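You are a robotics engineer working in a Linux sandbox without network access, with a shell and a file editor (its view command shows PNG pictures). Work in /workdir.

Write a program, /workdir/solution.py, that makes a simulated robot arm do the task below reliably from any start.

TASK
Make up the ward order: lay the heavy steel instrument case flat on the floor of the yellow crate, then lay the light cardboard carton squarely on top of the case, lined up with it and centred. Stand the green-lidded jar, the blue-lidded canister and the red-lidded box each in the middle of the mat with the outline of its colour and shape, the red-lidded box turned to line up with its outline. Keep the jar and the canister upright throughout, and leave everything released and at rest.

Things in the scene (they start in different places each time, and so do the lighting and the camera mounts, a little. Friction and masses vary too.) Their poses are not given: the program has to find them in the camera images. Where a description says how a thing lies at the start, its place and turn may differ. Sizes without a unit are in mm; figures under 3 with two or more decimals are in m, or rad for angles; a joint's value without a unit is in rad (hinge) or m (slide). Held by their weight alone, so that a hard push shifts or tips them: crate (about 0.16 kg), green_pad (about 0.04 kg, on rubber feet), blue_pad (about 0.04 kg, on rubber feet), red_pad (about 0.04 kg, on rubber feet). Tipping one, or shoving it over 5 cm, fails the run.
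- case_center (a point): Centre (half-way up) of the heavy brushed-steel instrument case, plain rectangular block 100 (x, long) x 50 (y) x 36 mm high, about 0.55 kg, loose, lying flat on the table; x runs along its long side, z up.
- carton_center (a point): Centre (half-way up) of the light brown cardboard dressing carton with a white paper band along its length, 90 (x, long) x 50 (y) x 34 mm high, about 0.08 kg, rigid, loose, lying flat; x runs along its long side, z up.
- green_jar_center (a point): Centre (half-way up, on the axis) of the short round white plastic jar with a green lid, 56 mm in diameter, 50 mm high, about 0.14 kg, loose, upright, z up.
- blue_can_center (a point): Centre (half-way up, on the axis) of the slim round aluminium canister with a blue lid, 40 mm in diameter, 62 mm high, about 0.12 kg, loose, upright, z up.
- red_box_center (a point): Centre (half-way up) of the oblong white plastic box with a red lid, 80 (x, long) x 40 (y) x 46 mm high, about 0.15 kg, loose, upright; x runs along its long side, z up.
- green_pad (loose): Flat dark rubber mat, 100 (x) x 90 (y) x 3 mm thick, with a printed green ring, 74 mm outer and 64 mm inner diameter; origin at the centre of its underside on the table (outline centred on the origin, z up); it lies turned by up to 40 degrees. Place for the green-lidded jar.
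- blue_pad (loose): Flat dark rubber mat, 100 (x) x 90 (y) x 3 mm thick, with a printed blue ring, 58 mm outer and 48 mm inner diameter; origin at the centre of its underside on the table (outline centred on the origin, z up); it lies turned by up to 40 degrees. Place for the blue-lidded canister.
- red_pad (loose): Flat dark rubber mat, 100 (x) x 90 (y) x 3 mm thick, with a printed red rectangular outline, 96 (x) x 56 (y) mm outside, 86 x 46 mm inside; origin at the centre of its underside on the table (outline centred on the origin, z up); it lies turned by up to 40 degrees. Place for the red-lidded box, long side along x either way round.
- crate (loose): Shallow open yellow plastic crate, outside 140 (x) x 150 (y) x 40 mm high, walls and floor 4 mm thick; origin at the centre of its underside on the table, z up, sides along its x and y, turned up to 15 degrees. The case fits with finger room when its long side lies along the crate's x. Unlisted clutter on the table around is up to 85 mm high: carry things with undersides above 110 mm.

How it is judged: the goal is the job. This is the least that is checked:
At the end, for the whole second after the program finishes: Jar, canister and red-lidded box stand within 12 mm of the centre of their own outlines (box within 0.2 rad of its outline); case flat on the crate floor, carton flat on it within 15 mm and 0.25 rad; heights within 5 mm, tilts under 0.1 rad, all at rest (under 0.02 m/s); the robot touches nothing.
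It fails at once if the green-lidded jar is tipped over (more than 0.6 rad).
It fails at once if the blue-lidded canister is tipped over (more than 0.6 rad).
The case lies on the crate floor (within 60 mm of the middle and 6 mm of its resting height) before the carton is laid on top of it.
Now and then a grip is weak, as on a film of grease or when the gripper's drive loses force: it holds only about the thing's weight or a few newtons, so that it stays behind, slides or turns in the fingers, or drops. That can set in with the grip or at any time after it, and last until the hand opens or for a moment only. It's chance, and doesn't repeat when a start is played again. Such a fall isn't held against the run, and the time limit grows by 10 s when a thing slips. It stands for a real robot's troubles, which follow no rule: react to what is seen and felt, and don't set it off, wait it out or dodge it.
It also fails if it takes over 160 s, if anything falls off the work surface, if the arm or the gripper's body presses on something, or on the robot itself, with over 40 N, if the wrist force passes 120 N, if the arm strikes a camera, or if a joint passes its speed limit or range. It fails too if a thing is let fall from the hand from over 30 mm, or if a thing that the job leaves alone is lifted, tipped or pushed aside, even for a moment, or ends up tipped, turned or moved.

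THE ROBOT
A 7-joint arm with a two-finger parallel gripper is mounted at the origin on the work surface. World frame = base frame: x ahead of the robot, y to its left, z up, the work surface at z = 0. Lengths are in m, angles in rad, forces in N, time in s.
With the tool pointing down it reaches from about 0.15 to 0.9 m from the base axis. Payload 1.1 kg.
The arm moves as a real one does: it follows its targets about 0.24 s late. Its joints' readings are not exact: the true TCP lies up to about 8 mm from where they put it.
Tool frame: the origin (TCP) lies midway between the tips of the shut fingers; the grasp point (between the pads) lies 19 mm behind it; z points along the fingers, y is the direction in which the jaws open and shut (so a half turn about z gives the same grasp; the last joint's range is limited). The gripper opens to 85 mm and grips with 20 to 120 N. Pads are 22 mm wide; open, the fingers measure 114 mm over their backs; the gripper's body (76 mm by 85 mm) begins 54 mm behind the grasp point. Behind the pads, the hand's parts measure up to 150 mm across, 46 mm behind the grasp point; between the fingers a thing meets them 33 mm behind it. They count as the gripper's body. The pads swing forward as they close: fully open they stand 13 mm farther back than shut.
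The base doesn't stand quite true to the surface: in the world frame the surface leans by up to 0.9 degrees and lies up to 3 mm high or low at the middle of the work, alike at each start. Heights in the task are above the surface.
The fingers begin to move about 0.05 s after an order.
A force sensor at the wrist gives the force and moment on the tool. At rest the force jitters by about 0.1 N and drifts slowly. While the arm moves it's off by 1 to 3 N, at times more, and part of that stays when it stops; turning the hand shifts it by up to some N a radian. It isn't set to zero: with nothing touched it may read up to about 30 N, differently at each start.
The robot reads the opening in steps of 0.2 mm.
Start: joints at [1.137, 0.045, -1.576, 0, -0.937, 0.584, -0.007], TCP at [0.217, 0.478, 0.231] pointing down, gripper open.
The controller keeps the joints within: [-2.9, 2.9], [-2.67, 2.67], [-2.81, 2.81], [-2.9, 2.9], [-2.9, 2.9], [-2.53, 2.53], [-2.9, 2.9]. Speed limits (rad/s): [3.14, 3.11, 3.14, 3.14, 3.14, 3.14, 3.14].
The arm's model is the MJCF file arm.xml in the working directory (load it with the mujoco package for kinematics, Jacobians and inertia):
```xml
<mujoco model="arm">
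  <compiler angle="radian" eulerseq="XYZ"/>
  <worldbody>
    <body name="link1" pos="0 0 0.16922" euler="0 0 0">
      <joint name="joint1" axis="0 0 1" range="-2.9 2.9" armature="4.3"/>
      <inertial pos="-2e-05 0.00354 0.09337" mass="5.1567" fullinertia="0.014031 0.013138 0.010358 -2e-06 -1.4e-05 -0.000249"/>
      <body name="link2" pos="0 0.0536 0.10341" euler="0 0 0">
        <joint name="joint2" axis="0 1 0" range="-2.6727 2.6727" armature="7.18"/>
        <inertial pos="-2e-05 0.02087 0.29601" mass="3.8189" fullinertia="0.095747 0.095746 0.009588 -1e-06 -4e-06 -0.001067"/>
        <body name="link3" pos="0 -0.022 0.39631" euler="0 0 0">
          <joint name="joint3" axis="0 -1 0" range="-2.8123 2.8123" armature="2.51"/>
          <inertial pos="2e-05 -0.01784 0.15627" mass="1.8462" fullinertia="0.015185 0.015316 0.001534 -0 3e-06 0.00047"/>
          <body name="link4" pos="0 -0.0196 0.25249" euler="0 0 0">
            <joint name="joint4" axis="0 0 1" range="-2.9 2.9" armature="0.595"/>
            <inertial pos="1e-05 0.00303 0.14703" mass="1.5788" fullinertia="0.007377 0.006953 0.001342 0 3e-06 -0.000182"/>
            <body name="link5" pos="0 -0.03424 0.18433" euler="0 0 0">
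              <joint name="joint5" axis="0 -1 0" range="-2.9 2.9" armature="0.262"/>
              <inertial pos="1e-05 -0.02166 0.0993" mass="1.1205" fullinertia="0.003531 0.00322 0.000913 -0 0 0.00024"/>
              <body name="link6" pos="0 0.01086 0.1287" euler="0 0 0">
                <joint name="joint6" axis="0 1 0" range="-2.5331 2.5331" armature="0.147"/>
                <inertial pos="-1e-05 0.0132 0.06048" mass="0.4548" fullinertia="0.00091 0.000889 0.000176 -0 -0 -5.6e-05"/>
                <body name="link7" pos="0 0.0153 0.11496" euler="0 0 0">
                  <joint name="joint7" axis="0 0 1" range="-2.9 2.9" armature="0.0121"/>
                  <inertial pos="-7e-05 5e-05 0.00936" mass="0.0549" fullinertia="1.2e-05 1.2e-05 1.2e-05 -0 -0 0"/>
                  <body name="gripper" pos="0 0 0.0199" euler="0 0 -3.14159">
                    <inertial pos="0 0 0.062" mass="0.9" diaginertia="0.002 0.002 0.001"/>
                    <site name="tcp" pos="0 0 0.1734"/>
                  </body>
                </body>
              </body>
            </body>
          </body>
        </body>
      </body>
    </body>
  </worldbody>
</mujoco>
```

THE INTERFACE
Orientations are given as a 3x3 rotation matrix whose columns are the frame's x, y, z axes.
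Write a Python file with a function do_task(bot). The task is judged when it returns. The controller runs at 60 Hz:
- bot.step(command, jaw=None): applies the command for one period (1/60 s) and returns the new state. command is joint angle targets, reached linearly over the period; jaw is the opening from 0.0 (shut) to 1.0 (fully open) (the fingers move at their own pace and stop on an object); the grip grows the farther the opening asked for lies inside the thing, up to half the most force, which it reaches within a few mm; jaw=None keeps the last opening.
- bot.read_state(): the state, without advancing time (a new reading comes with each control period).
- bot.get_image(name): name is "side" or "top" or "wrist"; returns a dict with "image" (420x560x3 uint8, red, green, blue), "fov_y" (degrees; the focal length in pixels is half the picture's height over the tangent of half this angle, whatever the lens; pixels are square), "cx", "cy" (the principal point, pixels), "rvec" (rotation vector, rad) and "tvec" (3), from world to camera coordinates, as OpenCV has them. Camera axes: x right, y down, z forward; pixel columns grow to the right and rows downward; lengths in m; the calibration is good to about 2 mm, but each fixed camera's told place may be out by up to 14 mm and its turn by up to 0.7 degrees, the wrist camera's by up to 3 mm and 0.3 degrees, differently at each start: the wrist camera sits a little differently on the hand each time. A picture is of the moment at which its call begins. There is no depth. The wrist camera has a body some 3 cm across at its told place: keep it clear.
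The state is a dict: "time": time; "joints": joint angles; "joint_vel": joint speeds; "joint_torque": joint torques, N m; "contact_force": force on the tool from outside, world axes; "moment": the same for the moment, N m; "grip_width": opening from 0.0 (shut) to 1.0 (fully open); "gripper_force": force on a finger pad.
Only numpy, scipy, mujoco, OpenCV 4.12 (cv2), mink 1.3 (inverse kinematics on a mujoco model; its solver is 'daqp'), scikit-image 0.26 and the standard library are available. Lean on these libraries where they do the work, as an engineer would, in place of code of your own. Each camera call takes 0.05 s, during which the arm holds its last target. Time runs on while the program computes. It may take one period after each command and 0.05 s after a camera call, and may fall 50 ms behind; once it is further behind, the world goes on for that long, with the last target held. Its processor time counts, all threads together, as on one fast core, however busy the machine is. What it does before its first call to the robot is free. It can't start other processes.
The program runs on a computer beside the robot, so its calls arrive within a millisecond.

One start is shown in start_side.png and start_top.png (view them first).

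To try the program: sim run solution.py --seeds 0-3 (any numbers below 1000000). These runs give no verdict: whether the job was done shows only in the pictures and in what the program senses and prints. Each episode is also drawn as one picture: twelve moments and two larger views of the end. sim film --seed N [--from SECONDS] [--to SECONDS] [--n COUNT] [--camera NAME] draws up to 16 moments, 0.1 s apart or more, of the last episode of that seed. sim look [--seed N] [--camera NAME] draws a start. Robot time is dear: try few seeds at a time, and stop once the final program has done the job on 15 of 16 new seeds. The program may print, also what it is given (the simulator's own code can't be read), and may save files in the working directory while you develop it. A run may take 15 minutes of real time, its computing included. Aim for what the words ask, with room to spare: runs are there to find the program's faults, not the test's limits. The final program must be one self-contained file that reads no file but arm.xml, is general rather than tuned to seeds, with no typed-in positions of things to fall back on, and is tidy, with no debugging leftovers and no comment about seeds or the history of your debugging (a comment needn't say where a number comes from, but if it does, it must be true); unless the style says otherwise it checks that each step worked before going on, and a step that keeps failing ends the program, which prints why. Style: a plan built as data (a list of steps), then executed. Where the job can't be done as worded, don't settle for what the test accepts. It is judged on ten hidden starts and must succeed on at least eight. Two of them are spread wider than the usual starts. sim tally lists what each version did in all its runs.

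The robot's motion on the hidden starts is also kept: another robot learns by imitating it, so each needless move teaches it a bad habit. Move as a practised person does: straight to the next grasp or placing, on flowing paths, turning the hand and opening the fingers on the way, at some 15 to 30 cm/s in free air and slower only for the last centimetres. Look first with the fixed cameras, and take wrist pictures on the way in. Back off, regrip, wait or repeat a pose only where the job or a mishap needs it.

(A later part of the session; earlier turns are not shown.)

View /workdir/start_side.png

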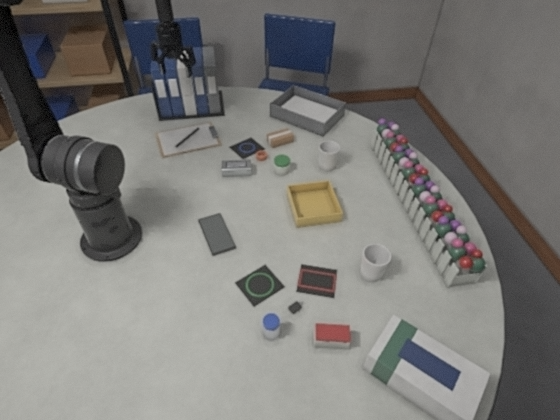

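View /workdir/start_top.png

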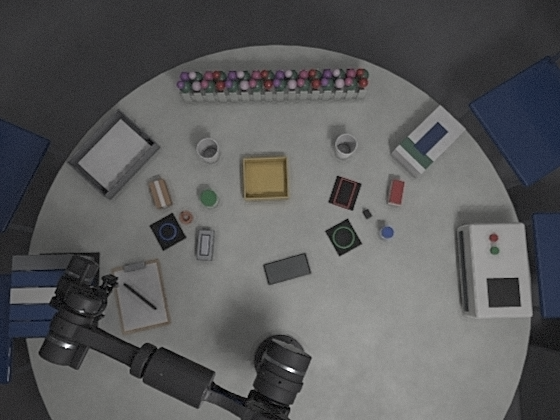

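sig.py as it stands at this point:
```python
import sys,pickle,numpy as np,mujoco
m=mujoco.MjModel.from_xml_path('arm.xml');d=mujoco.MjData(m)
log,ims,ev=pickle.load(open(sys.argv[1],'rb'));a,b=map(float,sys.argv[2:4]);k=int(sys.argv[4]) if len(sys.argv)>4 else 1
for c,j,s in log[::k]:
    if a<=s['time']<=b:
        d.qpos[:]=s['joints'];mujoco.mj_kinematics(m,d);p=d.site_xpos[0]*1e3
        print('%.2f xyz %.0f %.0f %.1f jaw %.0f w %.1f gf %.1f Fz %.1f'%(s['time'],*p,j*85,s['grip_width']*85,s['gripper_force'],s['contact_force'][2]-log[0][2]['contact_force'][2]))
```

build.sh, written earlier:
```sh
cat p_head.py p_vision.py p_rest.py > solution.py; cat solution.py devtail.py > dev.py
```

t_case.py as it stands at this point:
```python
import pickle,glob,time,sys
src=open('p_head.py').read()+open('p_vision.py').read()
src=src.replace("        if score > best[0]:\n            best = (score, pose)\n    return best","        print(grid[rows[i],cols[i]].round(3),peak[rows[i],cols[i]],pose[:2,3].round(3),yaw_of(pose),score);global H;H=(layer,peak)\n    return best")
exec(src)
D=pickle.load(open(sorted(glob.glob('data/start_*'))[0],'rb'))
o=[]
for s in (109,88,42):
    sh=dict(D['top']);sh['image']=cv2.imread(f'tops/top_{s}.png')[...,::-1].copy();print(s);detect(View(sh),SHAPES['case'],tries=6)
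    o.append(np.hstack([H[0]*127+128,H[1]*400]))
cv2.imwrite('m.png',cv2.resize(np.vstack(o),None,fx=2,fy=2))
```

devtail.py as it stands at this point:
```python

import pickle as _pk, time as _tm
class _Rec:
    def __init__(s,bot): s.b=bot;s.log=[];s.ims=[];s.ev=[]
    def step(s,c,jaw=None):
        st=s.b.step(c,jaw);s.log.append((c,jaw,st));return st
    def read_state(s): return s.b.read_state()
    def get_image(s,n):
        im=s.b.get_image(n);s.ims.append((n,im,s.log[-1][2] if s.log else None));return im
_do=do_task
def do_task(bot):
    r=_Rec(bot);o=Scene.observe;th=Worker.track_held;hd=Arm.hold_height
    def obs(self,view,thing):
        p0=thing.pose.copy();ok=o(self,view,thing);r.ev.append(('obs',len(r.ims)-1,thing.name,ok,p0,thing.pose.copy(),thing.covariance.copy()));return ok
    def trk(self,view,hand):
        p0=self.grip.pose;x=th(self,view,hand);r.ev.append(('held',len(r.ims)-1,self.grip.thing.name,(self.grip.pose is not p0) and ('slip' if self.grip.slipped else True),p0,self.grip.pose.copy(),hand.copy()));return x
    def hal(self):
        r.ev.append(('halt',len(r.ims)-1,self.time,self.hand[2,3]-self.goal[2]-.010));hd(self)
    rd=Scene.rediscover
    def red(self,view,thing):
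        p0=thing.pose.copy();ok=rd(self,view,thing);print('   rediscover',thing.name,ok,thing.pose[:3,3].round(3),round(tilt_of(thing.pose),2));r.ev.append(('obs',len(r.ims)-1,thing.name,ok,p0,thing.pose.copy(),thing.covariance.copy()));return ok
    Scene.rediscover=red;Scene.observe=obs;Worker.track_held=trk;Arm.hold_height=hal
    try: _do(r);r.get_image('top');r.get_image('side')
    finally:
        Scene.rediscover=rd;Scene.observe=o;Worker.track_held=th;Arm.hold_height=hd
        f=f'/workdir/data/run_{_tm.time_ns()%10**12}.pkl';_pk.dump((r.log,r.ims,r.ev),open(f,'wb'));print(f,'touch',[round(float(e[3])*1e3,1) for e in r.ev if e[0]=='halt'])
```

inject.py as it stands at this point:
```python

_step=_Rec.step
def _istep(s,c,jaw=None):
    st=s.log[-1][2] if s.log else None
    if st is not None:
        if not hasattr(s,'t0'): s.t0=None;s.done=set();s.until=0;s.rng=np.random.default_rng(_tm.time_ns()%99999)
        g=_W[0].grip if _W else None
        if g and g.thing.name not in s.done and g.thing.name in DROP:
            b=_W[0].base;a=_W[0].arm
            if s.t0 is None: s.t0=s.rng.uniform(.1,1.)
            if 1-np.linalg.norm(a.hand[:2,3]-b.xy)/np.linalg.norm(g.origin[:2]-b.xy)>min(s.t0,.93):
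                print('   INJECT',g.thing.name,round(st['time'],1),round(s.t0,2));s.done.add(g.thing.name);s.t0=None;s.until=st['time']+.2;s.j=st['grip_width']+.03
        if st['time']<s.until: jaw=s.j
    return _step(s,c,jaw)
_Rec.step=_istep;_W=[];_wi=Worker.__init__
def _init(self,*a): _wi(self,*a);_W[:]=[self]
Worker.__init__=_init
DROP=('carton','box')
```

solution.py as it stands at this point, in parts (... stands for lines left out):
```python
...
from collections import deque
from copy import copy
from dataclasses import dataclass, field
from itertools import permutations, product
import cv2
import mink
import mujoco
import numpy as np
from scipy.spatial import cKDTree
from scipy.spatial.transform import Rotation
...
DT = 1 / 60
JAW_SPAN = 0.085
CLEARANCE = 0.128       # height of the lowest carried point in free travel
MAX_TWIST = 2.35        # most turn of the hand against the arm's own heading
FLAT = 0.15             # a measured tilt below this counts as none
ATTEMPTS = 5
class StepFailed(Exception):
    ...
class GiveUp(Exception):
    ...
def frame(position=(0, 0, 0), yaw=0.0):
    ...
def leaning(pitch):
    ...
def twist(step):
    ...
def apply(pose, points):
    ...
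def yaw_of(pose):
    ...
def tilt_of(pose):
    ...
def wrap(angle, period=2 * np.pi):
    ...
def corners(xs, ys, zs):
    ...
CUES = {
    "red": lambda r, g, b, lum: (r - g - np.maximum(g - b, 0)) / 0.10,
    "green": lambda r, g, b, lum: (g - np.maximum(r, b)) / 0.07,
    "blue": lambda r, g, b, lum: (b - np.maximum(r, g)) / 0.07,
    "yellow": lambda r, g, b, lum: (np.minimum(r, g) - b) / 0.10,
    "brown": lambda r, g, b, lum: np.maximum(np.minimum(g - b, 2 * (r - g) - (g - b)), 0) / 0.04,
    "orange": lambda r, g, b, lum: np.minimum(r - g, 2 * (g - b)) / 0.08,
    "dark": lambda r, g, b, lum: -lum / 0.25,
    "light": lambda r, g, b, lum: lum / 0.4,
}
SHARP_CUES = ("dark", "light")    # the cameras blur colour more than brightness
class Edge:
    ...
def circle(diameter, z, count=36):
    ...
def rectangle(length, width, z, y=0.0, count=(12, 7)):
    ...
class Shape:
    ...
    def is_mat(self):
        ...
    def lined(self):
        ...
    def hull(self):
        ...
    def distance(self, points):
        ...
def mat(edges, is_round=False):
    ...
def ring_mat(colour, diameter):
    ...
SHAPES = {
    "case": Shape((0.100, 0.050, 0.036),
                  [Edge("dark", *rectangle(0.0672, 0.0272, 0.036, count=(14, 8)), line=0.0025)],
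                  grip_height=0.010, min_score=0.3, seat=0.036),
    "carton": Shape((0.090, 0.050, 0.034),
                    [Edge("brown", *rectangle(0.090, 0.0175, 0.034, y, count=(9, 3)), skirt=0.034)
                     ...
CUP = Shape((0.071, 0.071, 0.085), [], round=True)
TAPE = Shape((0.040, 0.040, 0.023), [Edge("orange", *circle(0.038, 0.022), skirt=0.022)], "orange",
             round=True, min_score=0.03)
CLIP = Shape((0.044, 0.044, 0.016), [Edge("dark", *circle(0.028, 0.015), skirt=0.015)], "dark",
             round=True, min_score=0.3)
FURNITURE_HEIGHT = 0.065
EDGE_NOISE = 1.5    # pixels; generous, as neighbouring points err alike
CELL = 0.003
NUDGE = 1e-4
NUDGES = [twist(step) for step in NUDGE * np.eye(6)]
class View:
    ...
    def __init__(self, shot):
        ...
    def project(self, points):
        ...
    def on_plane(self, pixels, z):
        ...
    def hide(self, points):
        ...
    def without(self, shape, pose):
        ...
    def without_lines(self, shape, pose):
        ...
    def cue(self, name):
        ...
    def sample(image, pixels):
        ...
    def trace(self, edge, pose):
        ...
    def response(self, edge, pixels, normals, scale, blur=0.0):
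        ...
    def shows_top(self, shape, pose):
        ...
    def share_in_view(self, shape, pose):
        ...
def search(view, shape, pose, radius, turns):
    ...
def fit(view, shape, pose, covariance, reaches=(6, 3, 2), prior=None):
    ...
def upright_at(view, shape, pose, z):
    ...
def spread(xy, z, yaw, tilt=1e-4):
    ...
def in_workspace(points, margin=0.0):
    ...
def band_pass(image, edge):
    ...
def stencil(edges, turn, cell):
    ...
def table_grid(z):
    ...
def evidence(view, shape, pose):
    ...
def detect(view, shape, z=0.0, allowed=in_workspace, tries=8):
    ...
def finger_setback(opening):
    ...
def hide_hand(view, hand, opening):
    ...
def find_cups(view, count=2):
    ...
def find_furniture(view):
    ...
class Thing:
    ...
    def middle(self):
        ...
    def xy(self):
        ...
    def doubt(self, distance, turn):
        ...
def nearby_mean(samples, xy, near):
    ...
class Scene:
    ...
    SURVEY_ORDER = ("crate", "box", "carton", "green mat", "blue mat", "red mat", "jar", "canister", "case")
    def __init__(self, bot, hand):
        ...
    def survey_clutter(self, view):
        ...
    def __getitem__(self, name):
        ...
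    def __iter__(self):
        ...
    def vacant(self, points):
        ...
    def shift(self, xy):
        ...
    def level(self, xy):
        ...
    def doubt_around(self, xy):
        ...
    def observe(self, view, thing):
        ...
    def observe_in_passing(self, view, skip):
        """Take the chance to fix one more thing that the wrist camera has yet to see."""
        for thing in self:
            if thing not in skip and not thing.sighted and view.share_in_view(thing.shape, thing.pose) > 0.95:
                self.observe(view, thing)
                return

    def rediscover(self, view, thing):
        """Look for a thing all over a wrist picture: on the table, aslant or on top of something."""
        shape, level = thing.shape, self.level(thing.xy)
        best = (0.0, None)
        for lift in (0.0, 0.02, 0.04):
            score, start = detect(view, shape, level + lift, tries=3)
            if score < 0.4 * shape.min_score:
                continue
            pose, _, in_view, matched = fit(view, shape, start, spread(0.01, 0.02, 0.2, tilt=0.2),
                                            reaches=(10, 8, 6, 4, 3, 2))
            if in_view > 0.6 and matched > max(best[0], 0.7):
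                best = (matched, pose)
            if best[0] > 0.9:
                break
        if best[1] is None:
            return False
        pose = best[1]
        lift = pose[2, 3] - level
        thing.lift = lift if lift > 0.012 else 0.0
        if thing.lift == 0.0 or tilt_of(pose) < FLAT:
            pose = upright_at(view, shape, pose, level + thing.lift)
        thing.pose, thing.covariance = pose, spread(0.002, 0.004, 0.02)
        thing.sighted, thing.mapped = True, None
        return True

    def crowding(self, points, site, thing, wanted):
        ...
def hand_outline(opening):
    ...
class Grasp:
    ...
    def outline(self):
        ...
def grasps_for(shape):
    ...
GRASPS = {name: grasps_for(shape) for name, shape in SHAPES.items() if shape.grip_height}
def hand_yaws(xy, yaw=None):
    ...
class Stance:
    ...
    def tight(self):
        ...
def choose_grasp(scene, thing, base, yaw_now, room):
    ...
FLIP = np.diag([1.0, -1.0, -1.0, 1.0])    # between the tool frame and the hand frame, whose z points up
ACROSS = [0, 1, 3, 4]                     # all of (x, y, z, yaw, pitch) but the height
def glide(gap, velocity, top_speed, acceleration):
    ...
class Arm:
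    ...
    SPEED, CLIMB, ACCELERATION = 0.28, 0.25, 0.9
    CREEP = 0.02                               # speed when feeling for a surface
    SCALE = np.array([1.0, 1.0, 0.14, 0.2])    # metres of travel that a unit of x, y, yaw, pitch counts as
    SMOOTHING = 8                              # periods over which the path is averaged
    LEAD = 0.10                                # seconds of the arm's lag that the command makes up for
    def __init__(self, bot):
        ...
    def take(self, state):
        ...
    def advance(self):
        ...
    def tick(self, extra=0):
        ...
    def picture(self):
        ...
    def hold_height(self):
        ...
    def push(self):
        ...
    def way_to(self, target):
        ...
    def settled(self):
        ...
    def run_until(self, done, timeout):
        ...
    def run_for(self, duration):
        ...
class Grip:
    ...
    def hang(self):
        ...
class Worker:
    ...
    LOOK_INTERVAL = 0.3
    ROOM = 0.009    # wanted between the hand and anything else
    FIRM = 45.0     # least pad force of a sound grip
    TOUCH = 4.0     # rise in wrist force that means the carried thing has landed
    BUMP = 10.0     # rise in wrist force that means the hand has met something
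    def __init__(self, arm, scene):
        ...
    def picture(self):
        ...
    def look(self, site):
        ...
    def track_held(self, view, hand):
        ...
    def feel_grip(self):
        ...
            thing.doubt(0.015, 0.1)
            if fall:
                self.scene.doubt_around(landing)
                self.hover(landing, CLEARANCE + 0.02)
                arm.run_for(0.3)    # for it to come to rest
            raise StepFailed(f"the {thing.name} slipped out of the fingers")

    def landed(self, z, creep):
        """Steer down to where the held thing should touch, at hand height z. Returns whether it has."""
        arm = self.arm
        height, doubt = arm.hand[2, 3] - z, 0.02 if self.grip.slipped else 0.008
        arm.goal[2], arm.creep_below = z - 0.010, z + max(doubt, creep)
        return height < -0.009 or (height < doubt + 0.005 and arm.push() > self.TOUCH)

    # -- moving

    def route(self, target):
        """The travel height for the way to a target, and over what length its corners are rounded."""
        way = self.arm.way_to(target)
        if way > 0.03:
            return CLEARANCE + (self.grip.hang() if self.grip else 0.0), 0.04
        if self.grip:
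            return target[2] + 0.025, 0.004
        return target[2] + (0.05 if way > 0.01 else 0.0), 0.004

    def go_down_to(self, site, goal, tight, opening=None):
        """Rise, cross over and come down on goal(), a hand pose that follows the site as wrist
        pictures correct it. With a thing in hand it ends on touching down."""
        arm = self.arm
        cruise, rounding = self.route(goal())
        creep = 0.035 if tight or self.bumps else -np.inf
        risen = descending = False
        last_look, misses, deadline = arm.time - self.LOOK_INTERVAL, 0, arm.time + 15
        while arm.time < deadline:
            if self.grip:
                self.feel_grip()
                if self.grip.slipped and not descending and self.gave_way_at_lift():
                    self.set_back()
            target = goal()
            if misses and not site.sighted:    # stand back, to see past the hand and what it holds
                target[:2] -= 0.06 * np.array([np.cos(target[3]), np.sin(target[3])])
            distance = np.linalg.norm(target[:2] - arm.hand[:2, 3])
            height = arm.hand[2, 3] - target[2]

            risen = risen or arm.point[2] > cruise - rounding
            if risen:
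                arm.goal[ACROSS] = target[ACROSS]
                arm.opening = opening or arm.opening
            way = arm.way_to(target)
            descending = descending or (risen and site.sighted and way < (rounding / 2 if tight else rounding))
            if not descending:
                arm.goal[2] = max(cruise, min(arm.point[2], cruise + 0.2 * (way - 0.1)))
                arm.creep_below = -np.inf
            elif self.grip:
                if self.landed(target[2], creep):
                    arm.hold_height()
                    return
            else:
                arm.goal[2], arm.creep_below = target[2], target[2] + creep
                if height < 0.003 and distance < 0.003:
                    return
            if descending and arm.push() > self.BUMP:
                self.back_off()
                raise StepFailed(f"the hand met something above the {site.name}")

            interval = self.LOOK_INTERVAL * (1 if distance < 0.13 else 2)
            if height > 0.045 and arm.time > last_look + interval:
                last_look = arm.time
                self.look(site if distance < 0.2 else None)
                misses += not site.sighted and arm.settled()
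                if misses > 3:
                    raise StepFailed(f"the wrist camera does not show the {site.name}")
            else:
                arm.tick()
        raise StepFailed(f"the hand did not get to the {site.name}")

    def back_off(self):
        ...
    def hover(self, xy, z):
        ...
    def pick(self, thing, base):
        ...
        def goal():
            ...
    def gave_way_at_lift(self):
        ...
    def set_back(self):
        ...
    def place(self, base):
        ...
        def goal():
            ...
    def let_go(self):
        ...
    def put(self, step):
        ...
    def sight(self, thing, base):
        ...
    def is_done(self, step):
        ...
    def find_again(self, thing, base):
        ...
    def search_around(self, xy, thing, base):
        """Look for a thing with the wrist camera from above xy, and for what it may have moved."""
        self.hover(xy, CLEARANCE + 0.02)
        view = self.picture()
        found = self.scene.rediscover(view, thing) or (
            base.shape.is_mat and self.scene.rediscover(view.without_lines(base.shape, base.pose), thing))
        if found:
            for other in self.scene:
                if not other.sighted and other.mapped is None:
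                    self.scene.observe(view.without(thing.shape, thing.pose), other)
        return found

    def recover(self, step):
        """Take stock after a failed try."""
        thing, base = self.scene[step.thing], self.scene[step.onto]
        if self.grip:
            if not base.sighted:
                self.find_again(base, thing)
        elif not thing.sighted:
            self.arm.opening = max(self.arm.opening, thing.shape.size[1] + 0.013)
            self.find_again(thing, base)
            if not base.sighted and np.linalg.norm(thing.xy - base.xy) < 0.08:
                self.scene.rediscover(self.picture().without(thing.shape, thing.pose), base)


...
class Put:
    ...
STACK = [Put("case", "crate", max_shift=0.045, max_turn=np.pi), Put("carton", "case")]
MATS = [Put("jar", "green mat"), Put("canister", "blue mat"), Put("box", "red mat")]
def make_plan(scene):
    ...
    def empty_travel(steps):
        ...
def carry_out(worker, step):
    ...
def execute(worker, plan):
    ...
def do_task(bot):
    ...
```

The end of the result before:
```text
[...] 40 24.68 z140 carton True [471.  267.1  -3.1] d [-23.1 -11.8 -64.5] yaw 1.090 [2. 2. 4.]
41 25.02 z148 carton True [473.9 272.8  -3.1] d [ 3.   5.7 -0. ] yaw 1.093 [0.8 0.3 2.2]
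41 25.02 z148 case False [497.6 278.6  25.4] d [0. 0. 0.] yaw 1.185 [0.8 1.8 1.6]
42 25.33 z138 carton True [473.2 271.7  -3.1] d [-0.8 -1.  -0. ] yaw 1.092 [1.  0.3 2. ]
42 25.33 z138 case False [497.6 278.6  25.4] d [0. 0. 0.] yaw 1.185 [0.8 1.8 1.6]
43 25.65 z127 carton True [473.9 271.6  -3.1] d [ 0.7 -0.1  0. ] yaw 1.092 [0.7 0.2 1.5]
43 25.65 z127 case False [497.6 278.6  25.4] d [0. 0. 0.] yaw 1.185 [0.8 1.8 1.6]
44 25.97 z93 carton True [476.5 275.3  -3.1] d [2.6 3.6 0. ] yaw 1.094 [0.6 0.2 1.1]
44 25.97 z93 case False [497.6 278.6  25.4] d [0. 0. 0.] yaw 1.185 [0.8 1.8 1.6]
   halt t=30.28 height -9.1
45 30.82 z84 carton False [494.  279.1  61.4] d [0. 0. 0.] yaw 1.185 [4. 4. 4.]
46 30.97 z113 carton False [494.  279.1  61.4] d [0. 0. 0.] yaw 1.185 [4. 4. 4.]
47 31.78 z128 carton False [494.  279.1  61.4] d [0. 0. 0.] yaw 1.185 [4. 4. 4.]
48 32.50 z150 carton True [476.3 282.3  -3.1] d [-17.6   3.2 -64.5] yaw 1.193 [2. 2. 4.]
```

```bash
cd /workdir && python rep.py data/run_276632506265.pkl 28 34 >/dev/null
```

View /workdir/m.png

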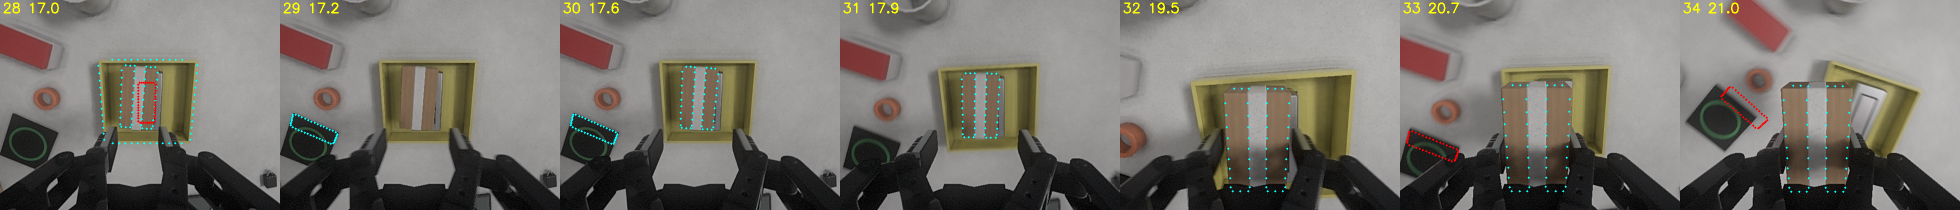

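```bash
cd /workdir && cat rep.py | head -30; cat > t_ph.py <<'E'
import pickle,glob,numpy as np
from solution import *
import mujoco
m=mujoco.MjModel.from_xml_path('arm.xml');c=mink.Configuration(m)
def view(ims,i):
    n,im,st=ims[i];v=View(im);c.update(st['joints']);hide_hand(v,c.get_transform_frame_to_world('tcp','site').as_matrix()@FLIP,st['grip_width']*JAW_SPAN);return v
import os
fs=sorted(glob.glob('data/run_*.pkl'),key=os.path.getmtime)[-15:]
for f in fs:
    log,ims,ev=pickle.load(open(f,'rb'));o=[]
    for e in ev:
        if e[0]=='obs' and e[2]=='case' and e[3]:
            v=view(ims,e[1]);o.append(f"{e[1]}:{evidence(v,SHAPES['case'],e[5]):.2f}")
    print(f,*o)
log,ims,ev=pickle.load(open('data/run_276632506265.pkl','rb'))
for i in (9,10,19,29): print(i,[round(float(detect(view(ims,i),SHAPES['case'],z,tries=3)[0]),2) for z in (0,.02,.04)])
E
python t_ph.py
```

```text
import sys,pickle,glob
exec(open('solution.py').read())
np.set_printoptions(precision=1,suppress=True,linewidth=170)
f=sys.argv[1];log,ims,ev=pickle.load(open(f,'rb'))
m=mujoco.MjModel.from_xml_path('arm.xml');d=mujoco.MjData(m)
def fk(q):
    d.qpos[:]=q;mujoco.mj_kinematics(m,d);return d.site_xpos[0].copy()
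t=np.array([s['time'] for _,_,s in log]);P=np.array([fk(s['joints']) for _,_,s in log])
dt=np.diff(t);print('gaps',[(round(a,2),round(b,3)) for a,b in zip(t[1:],dt) if b>.07])
out={}
for e in ev:
    if e[0]=='halt': print('   halt t=%.2f height %.1f'%(e[2],e[3]*1e3));continue
    n,im,st=ims[e[1]];v=View(im);I=out.setdefault(e[1],im['image'][...,::-1].copy())
    if e[0]=='obs':
        p=e[5];print(e[1],'%.2f'%st['time'],'z%.0f'%(fk(st['joints'])[2]*1e3),e[2],e[3],p[:3,3]*1e3,'d',(p-e[4])[:3,3]*1e3,'yaw %.3f'%yaw_of(p),np.sqrt(np.diag(e[6]))[:3]*1e3)
    else:
        p=e[6]@e[5];print(e[1],'%.2f'%st['time'],'     held',e[2],e[3],e[5][:3,3]*1e3,np.degrees(Rotation.from_matrix(e[5][:3,:3]).as_rotvec()))
    for ed in SHAPES[e[2]].edges:
        for q in v.trace(ed,p)[1]: cv2.circle(I,tuple(np.round(q).astype(int)),2,(255,255,0) if e[3] is not False else (0,0,255),-1)
    cv2.putText(I,f"{e[1]} {st['time']:.1f}",(5,25),0,.9,(0,255,255),2)
a,b=(int(sys.argv[2]),int(sys.argv[3])) if len(sys.argv)>2 else (0,999)
L=[cv2.resize(I,None,fx=.5,fy=.5,interpolation=cv2.INTER_AREA) for k,I in out.items() if a<=k<=b]
while len(L)%7: L.append(L[0]*0)
cv2.imwrite('m.png',np.vstack([np.hstack(L[i:i+7]) for i in range(0,len(L),7)]))
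W=2000;I=np.full((1000,W,3),255,np.uint8);X=(t/t[-1]*(W-1))
def pl(y,y0,k,c): cv2.polylines(I,[np.c_[X[:len(y)],y0-k*np.array(y)].astype(np.int32)],False,c,1);cv2.line(I,(0,y0),(W,y0),(200,200,200))
for s in range(int(t[-1])+1): cv2.putText(I,str(s),(int(s/t[-1]*W),995),0,.5,(0,0,0))
pl(np.linalg.norm(np.diff(P,axis=0),axis=1)/dt,220,500,(0,0,0));pl(P[:,2],450,1000,(255,0,0))
F=np.array([s['contact_force'] for _,_,s in log]);F-=F[0];pl(F[:,2],650,5,(0,0,255));pl(F[:,0],650,5,(0,180,0));pl(F[:,1],650,5,(200,150,0))
pl([s['grip_width']*85 for _,_,s in log],950,2,(0,0,0));pl([s['gripper_force'] for _,_,s in log],950,2,(0,0,255))
data/run_939144239495.pkl 3:1.00 4:1.00 5:1.00 6:1.00 10:0.48 11:0.47 12:0.63 13:0.46 14:0.61 15:0.62 16:0.61 17:0.62
data/run_945609274029.pkl 3:1.00 4:1.00 5:1.00 6:1.00 12:0.63 18:1.00 19:1.00 20:1.00 21:1.00 22:1.00 23:1.00 24:1.00 25:1.00 26:1.00 27:1.00
data/run_958954770844.pkl 2:1.00 3:0.77 4:0.87 5:1.00 10:1.00 11:1.00 12:0.66 18:0.45 19:1.00 20:0.94 21:1.03 22:0.96 23:0.74 28:0.87 29:0.86 31:0.89
data/run_57279588462.pkl 5:1.00 6:1.00 7:1.00 14:1.00 15:1.00 16:0.87 23:0.50 24:1.00 25:0.13
data/run_67665588150.pkl 3:1.00 4:1.00 5:1.00 11:1.00 12:1.00 13:1.03 17:0.43 18:0.12
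data/run_78387399629.pkl 5:0.51 6:0.99 7:1.00 13:1.00 14:1.00 15:0.86 21:0.92 22:0.44
data/run_78805856639.pkl 4:0.51 5:0.89 6:0.99 7:0.99 12:0.98 13:0.99 14:0.77 22:0.19
data/run_113682056674.pkl 7:1.00 8:1.00 9:1.00 16:1.00 17:1.00 18:1.00 24:1.00
data/run_125396884513.pkl 3:1.00 4:1.00 5:1.00 6:1.00 12:1.00 13:1.00 14:1.00 20:1.00 21:0.07
data/run_136083663137.pkl 5:1.00 6:1.00 7:1.00 14:1.00 15:1.00 16:1.00 23:1.00 24:0.18
data/run_141797918714.pkl 6:0.59 7:0.67 8:1.00 9:0.99 15:0.97 16:1.00 17:0.92 23:0.92 24:0.17
data/run_157754139507.pkl 2:0.98 3:0.54 4:1.00 5:1.00 12:0.99 13:0.99 14:1.00 15:0.81 19:1.00 20:0.33
data/run_168722792562.pkl 6:0.85 7:1.00 8:1.00 15:1.00 16:1.00 17:1.00
data/run_265855575277.pkl 4:0.53 5:1.00 6:1.00 13:1.00 14:1.00 15:1.00 19:0.90 20:1.00 21:1.00 22:1.00 24:0.75 25:1.00 26:0.06
data/run_276632506265.pkl 9:1.00 10:1.00 11:0.89 18:0.95 19:1.00 29:0.51 30:0.50
9 [0.77, 0.01, 0.17]
10 [0.73, 0.1, 0.17]
19 [0.7, 0.15, 0.12]
29 [0.12, 0.12, 0.05]
```

```bash
cd /workdir && python - <<'E'
import glob
def sub(a,b):
    n=0
    for f in ('p_head.py','p_vision.py','p_rest.py'):
        s=open(f).read()
        if a in s: n+=s.count(a);open(f,'w').write(s.replace(a,b))
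    assert n==1,(n,a)
sub('''    def rediscover(self, view, thing):
        """Look for a thing all over a wrist picture: on the table, aslant or on top of something."""''',
'''    def rediscover(self, view, thing, base):
        """Look for a thing all over a wrist picture: on the table, on its base, or aslant on something."""''')
sub('''            if in_view > 0.6 and matched > max(best[0], 0.7):
''','''            plain = shape.fill or evidence(view, shape, pose) > 0.65    # without a colour, the lines must be clear
            if plain and in_view > 0.6 and matched > max(best[0], 0.7):
''')
sub('''        lift = pose[2, 3] - level
        thing.lift = lift if lift > 0.012 else 0.0
        if thing.lift == 0.0 or tilt_of(pose) < FLAT:
''','''        lift, seat = pose[2, 3] - level, base.lift + base.shape.seat
        if np.linalg.norm(pose[:2, 3] - base.xy) < base.shape.size[1] / 2 and abs(lift - seat) < 0.015:
            lift = seat
        elif lift < 0.012:
            lift = 0.0
        thing.lift = lift
        if lift < 0.012 or tilt_of(pose) < FLAT:
''')
sub('''        found = self.scene.rediscover(view, thing) or (
            base.shape.is_mat and self.scene.rediscover(view.without_lines(base.shape, base.pose), thing))''',
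'''        found = self.scene.rediscover(view, thing, base) or (
            base.shape.is_mat and self.scene.rediscover(view.without_lines(base.shape, base.pose), thing, base))''')
sub('''            if not base.sighted and np.linalg.norm(thing.xy - base.xy) < 0.08:
                self.scene.rediscover(self.picture().without(thing.shape, thing.pose), base)
''','')
sub('''        if self.grip:
            if not base.sighted:
                self.find_again(base, thing)
''','''        if self.grip:
            if not base.sighted:
                base.doubt(0.018, 0.15)    # widens the search on the next way in
''')
sub('''    def landed(self, z, creep):
        """Steer down to where the held thing should touch, at hand height z. Returns whether it has."""
''','''    def landed(self, base, z, creep):
        """Steer down to where the held thing should touch its base, at hand height z. Returns whether it has."""
''')
sub('''        arm.goal[2], arm.creep_below = z - 0.010, z + max(doubt, creep)
        return height < -0.009 or (height < doubt + 0.005 and arm.push() > self.TOUCH)
''','''        arm.goal[2], arm.creep_below = z - 0.012, z + max(doubt, creep)
        if height < doubt + 0.005 and arm.push() > self.TOUCH:
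            return True
        if height < -0.011 and not self.grip.slipped:    # only in a weak grip can it land unfelt
            self.back_off()
            raise StepFailed(f"the {self.grip.thing.name} did not touch the {base.name}")
        return height < -0.011
''')
sub("if self.landed(target[2], creep):","if self.landed(site, target[2], creep):")
s=open('devtail.py').read().replace("def red(self,view,thing):","def red(self,view,thing,base):").replace("rd(self,view,thing)","rd(self,view,thing,base)").replace("-.010","-.012");open('devtail.py','w').write(s)
E
sh build.sh; awk 'length>120{print FNR}' solution.py
python - <<'E'
import pickle,glob,os
for f in sorted(glob.glob('/workdir/data/run_*.pkl'),key=os.path.getmtime)[-22:]:
    ev=pickle.load(open(f,'rb'))[2];print([round(float(e[3])*1e3,1) for e in ev if e[0]=='halt'])
E
```

```text
[1.0, -153.6, -8.1, -3.0, -152.7, -8.1, 0.9, 2.3, 1.0]
[-0.5, -2.1, 0.6, 0.8, -2.4]
[0.5, -152.0, -8.1, -3.6, -150.1, -8.1, -0.6, 3.2, 2.4]
[1.0, -1.4, -0.8, 1.9, -3.0]
[-0.6, -2.1, -3.5, -2.0, 0.6]
[1.7, -0.6, 4.3, -0.8, -0.9]
[0.8, -3.4, 2.2, -1.9, -0.8]
[]
[-95.3, -7.1, 5.0, 5.6, 5.5]
[11.0, 2.7, 2.9, 2.5]
[0.6, -1.1, -0.7, 0.1, 1.6]
[4.4, -0.4, 0.1, -0.3, -146.2, -7.0, 2.1]
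[-2.2, 0.6, 2.6, -0.6, -0.4]
[-0.6, -0.7, -0.4, -0.7, 1.2]
[0.5, -1.7, -145.3, -7.1, 1.9, -0.6, -146.3, -7.1, 4.3]
[-0.2, -1.4, -61.1, -6.1, 1.0, -1.5, 1.2]
[5.1, -0.7, -0.1, -2.1, -0.8]
[-0.1, -2.5, 0.5, 1.0, 2.1]
[-0.8, 0.6, -1.0, 0.7, 1.8]
[1.3, 0.0, 0.7, 0.3, -0.4]
[-0.3, 1.6, 0.3]
[-2.4, -111.8, -7.0, -9.2, -9.1]
```

```bash
cd /workdir && sed -i "s/^DROP=.*/DROP=('carton',)/; s/s.rng.uniform(.1,1.)/.81/" inject.py; sh build.sh; sim run devdrop.py --seeds 15
```

```text
seed 15: ran (80.33 s, 1.12 s of it while the program computed)
  peaks (forces smoothed over 0.04 s; joint_speed as a share of its limit): {'wrist_N': 25.96, 'joint_speed': 0.28}
  printed:
     10.8 s: the case is in place, 2.5 mm off centre
       INJECT carton 15.5 0.81
     17.0 s: the carton slipped out of the fingers
       rediscover carton True [0.561 0.13  0.038] 0.0
     33.2 s: the hand did not get to the case
     48.2 s: the hand did not get to the case
     63.2 s: the hand did not get to the case
     78.2 s: the hand did not get to the case
    Stopped: could not put the carton on the case in 5 tries.
    /workdir/data/run_423063387431.pkl touch [-2.5]
seed 15 drawn, picture: /workdir/pics/film_34_15.png
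1 run
```

```bash
cd /workdir && python rep.py data/run_423063387431.pkl 28 48 | sed -n 38,80p;  python sig.py data/run_423063387431.pkl 17 24 12
```

View /workdir/m.png

```text
30 17.50 z134 carton False [561.6 130.5  37.5] d [0. 0. 0.] yaw 0.085 [1.2 0.2 2.4]
30 17.50 z134 case False [549.3 112.3   2. ] d [0. 0. 0.] yaw 0.135 [12. 12.  4.]
17.38 xyz 553 124 146.6 jaw 72 w 72.0 gf 0.0 Fz 1.2
17.63 xyz 564 131 104.2 jaw 72 w 72.0 gf 0.0 Fz 1.0
17.83 xyz 561 130 62.3 jaw 72 w 72.0 gf 0.0 Fz -1.0
18.03 xyz 561 130 49.3 jaw 38 w 72.0 gf 0.0 Fz 0.3
18.23 xyz 563 131 49.1 jaw 38 w 48.2 gf 62.1 Fz 26.2
18.43 xyz 563 131 49.2 jaw 38 w 48.2 gf 60.9 Fz 5.0
18.63 xyz 559 130 62.4 jaw 38 w 48.2 gf 61.9 Fz -0.7
18.83 xyz 558 123 75.9 jaw 38 w 48.2 gf 61.9 Fz -0.2
19.03 xyz 551 114 75.2 jaw 38 w 48.2 gf 61.9 Fz -1.0
19.23 xyz 550 113 74.6 jaw 38 w 48.2 gf 61.9 Fz -0.6
19.43 xyz 550 113 74.6 jaw 38 w 48.2 gf 61.9 Fz -0.7
19.63 xyz 550 113 74.6 jaw 38 w 48.2 gf 61.9 Fz -0.7
19.83 xyz 550 113 74.7 jaw 38 w 48.2 gf 61.9 Fz -0.6
20.03 xyz 550 113 74.7 jaw 38 w 48.2 gf 61.9 Fz -0.6
20.23 xyz 550 112 74.7 jaw 38 w 48.2 gf 61.9 Fz -0.7
20.43 xyz 550 112 74.7 jaw 38 w 48.2 gf 61.9 Fz -0.7
20.63 xyz 550 113 74.7 jaw 38 w 48.2 gf 61.9 Fz -0.5
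20.83 xyz 550 113 74.7 jaw 38 w 48.2 gf 61.9 Fz -0.7
21.03 xyz 550 112 74.7 jaw 38 w 48.2 gf 61.9 Fz -0.5
21.23 xyz 550 113 74.7 jaw 38 w 48.2 gf 61.9 Fz -0.8
21.43 xyz 550 112 74.7 jaw 38 w 48.2 gf 61.9 Fz -0.6
21.63 xyz 550 112 74.7 jaw 38 w 48.2 gf 61.9 Fz -0.6
21.83 xyz 550 112 74.7 jaw 38 w 48.2 gf 61.9 Fz -0.5
22.03 xyz 550 112 74.7 jaw 38 w 48.2 gf 61.9 Fz -0.4
22.23 xyz 550 113 74.7 jaw 38 w 48.2 gf 61.9 Fz -0.7
22.43 xyz 550 113 74.7 jaw 38 w 48.2 gf 61.9 Fz -0.6
22.63 xyz 550 112 74.6 jaw 38 w 48.2 gf 61.9 Fz -0.6
22.83 xyz 550 113 74.7 jaw 38 w 48.2 gf 61.9 Fz -0.6
23.03 xyz 550 112 74.6 jaw 38 w 48.2 gf 61.9 Fz -0.5
23.23 xyz 550 113 74.6 jaw 38 w 48.2 gf 61.9 Fz -0.6
23.43 xyz 550 112 74.6 jaw 38 w 48.2 gf 61.9 Fz -0.7
23.63 xyz 550 113 74.7 jaw 38 w 48.2 gf 61.9 Fz -0.6
23.83 xyz 550 112 74.7 jaw 38 w 48.2 gf 61.9 Fz -0.6
```

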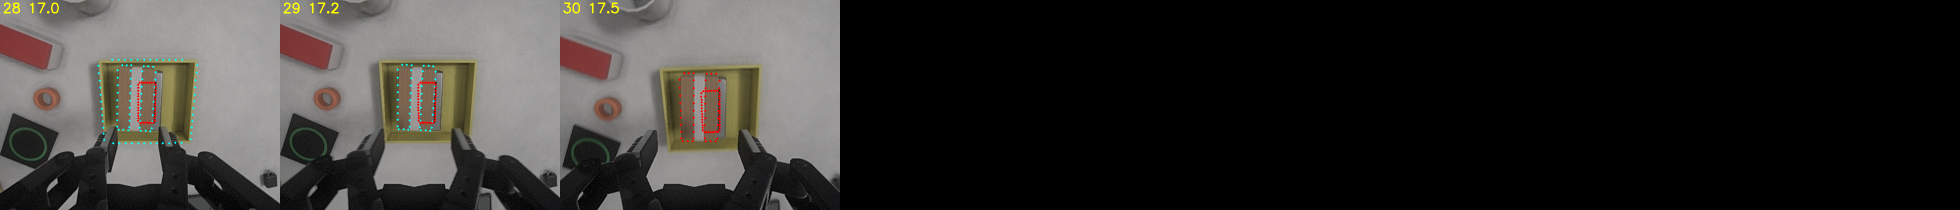

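```bash
cd /workdir && python - <<'E'
s=open('p_rest.py').read()
a='''    def route(self, target):
        """The travel height for the way to a target, and over what length its corners are rounded."""
        way = self.arm.way_to(target)
        if way > 0.03:
'''
b='''    def route(self, site, target):
        """The travel height for the way to a target at a site, and over what length its corners are rounded."""
        way = self.arm.way_to(target)
        if way > 0.03 or not site.sighted:
'''
assert a in s
s=s.replace(a,b).replace("self.route(goal())","self.route(site, goal())")
open('p_rest.py','w').write(s)
E
sh build.sh; sim run devdrop.py --seeds 15
```

```text
seed 15: ran (30.56 s, 2.69 s of it while the program computed)
  peaks (forces smoothed over 0.04 s; joint_speed as a share of its limit): {'wrist_N': 25.92, 'joint_speed': 0.28}
  printed:
     10.7 s: the case is in place, 2.4 mm off centre
       INJECT carton 15.5 0.81
     16.9 s: the carton slipped out of the fingers
       rediscover carton False [ 0.551  0.121 -0.003] 0.0
       rediscover carton True [0.553 0.143 0.018] 0.77
     23.5 s: the grip on the carton gave way
       rediscover carton False [0.553 0.142 0.018] 0.77
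       rediscover carton False [0.553 0.142 0.018] 0.77
    Stopped: the carton is nowhere to be seen the right way up.
    /workdir/data/run_479795129048.pkl touch [-2.4, -55.5, -9.0]
seed 15 drawn, picture: /workdir/pics/film_35_15.png
1 run
```

View /workdir/pics/film_35_15.png

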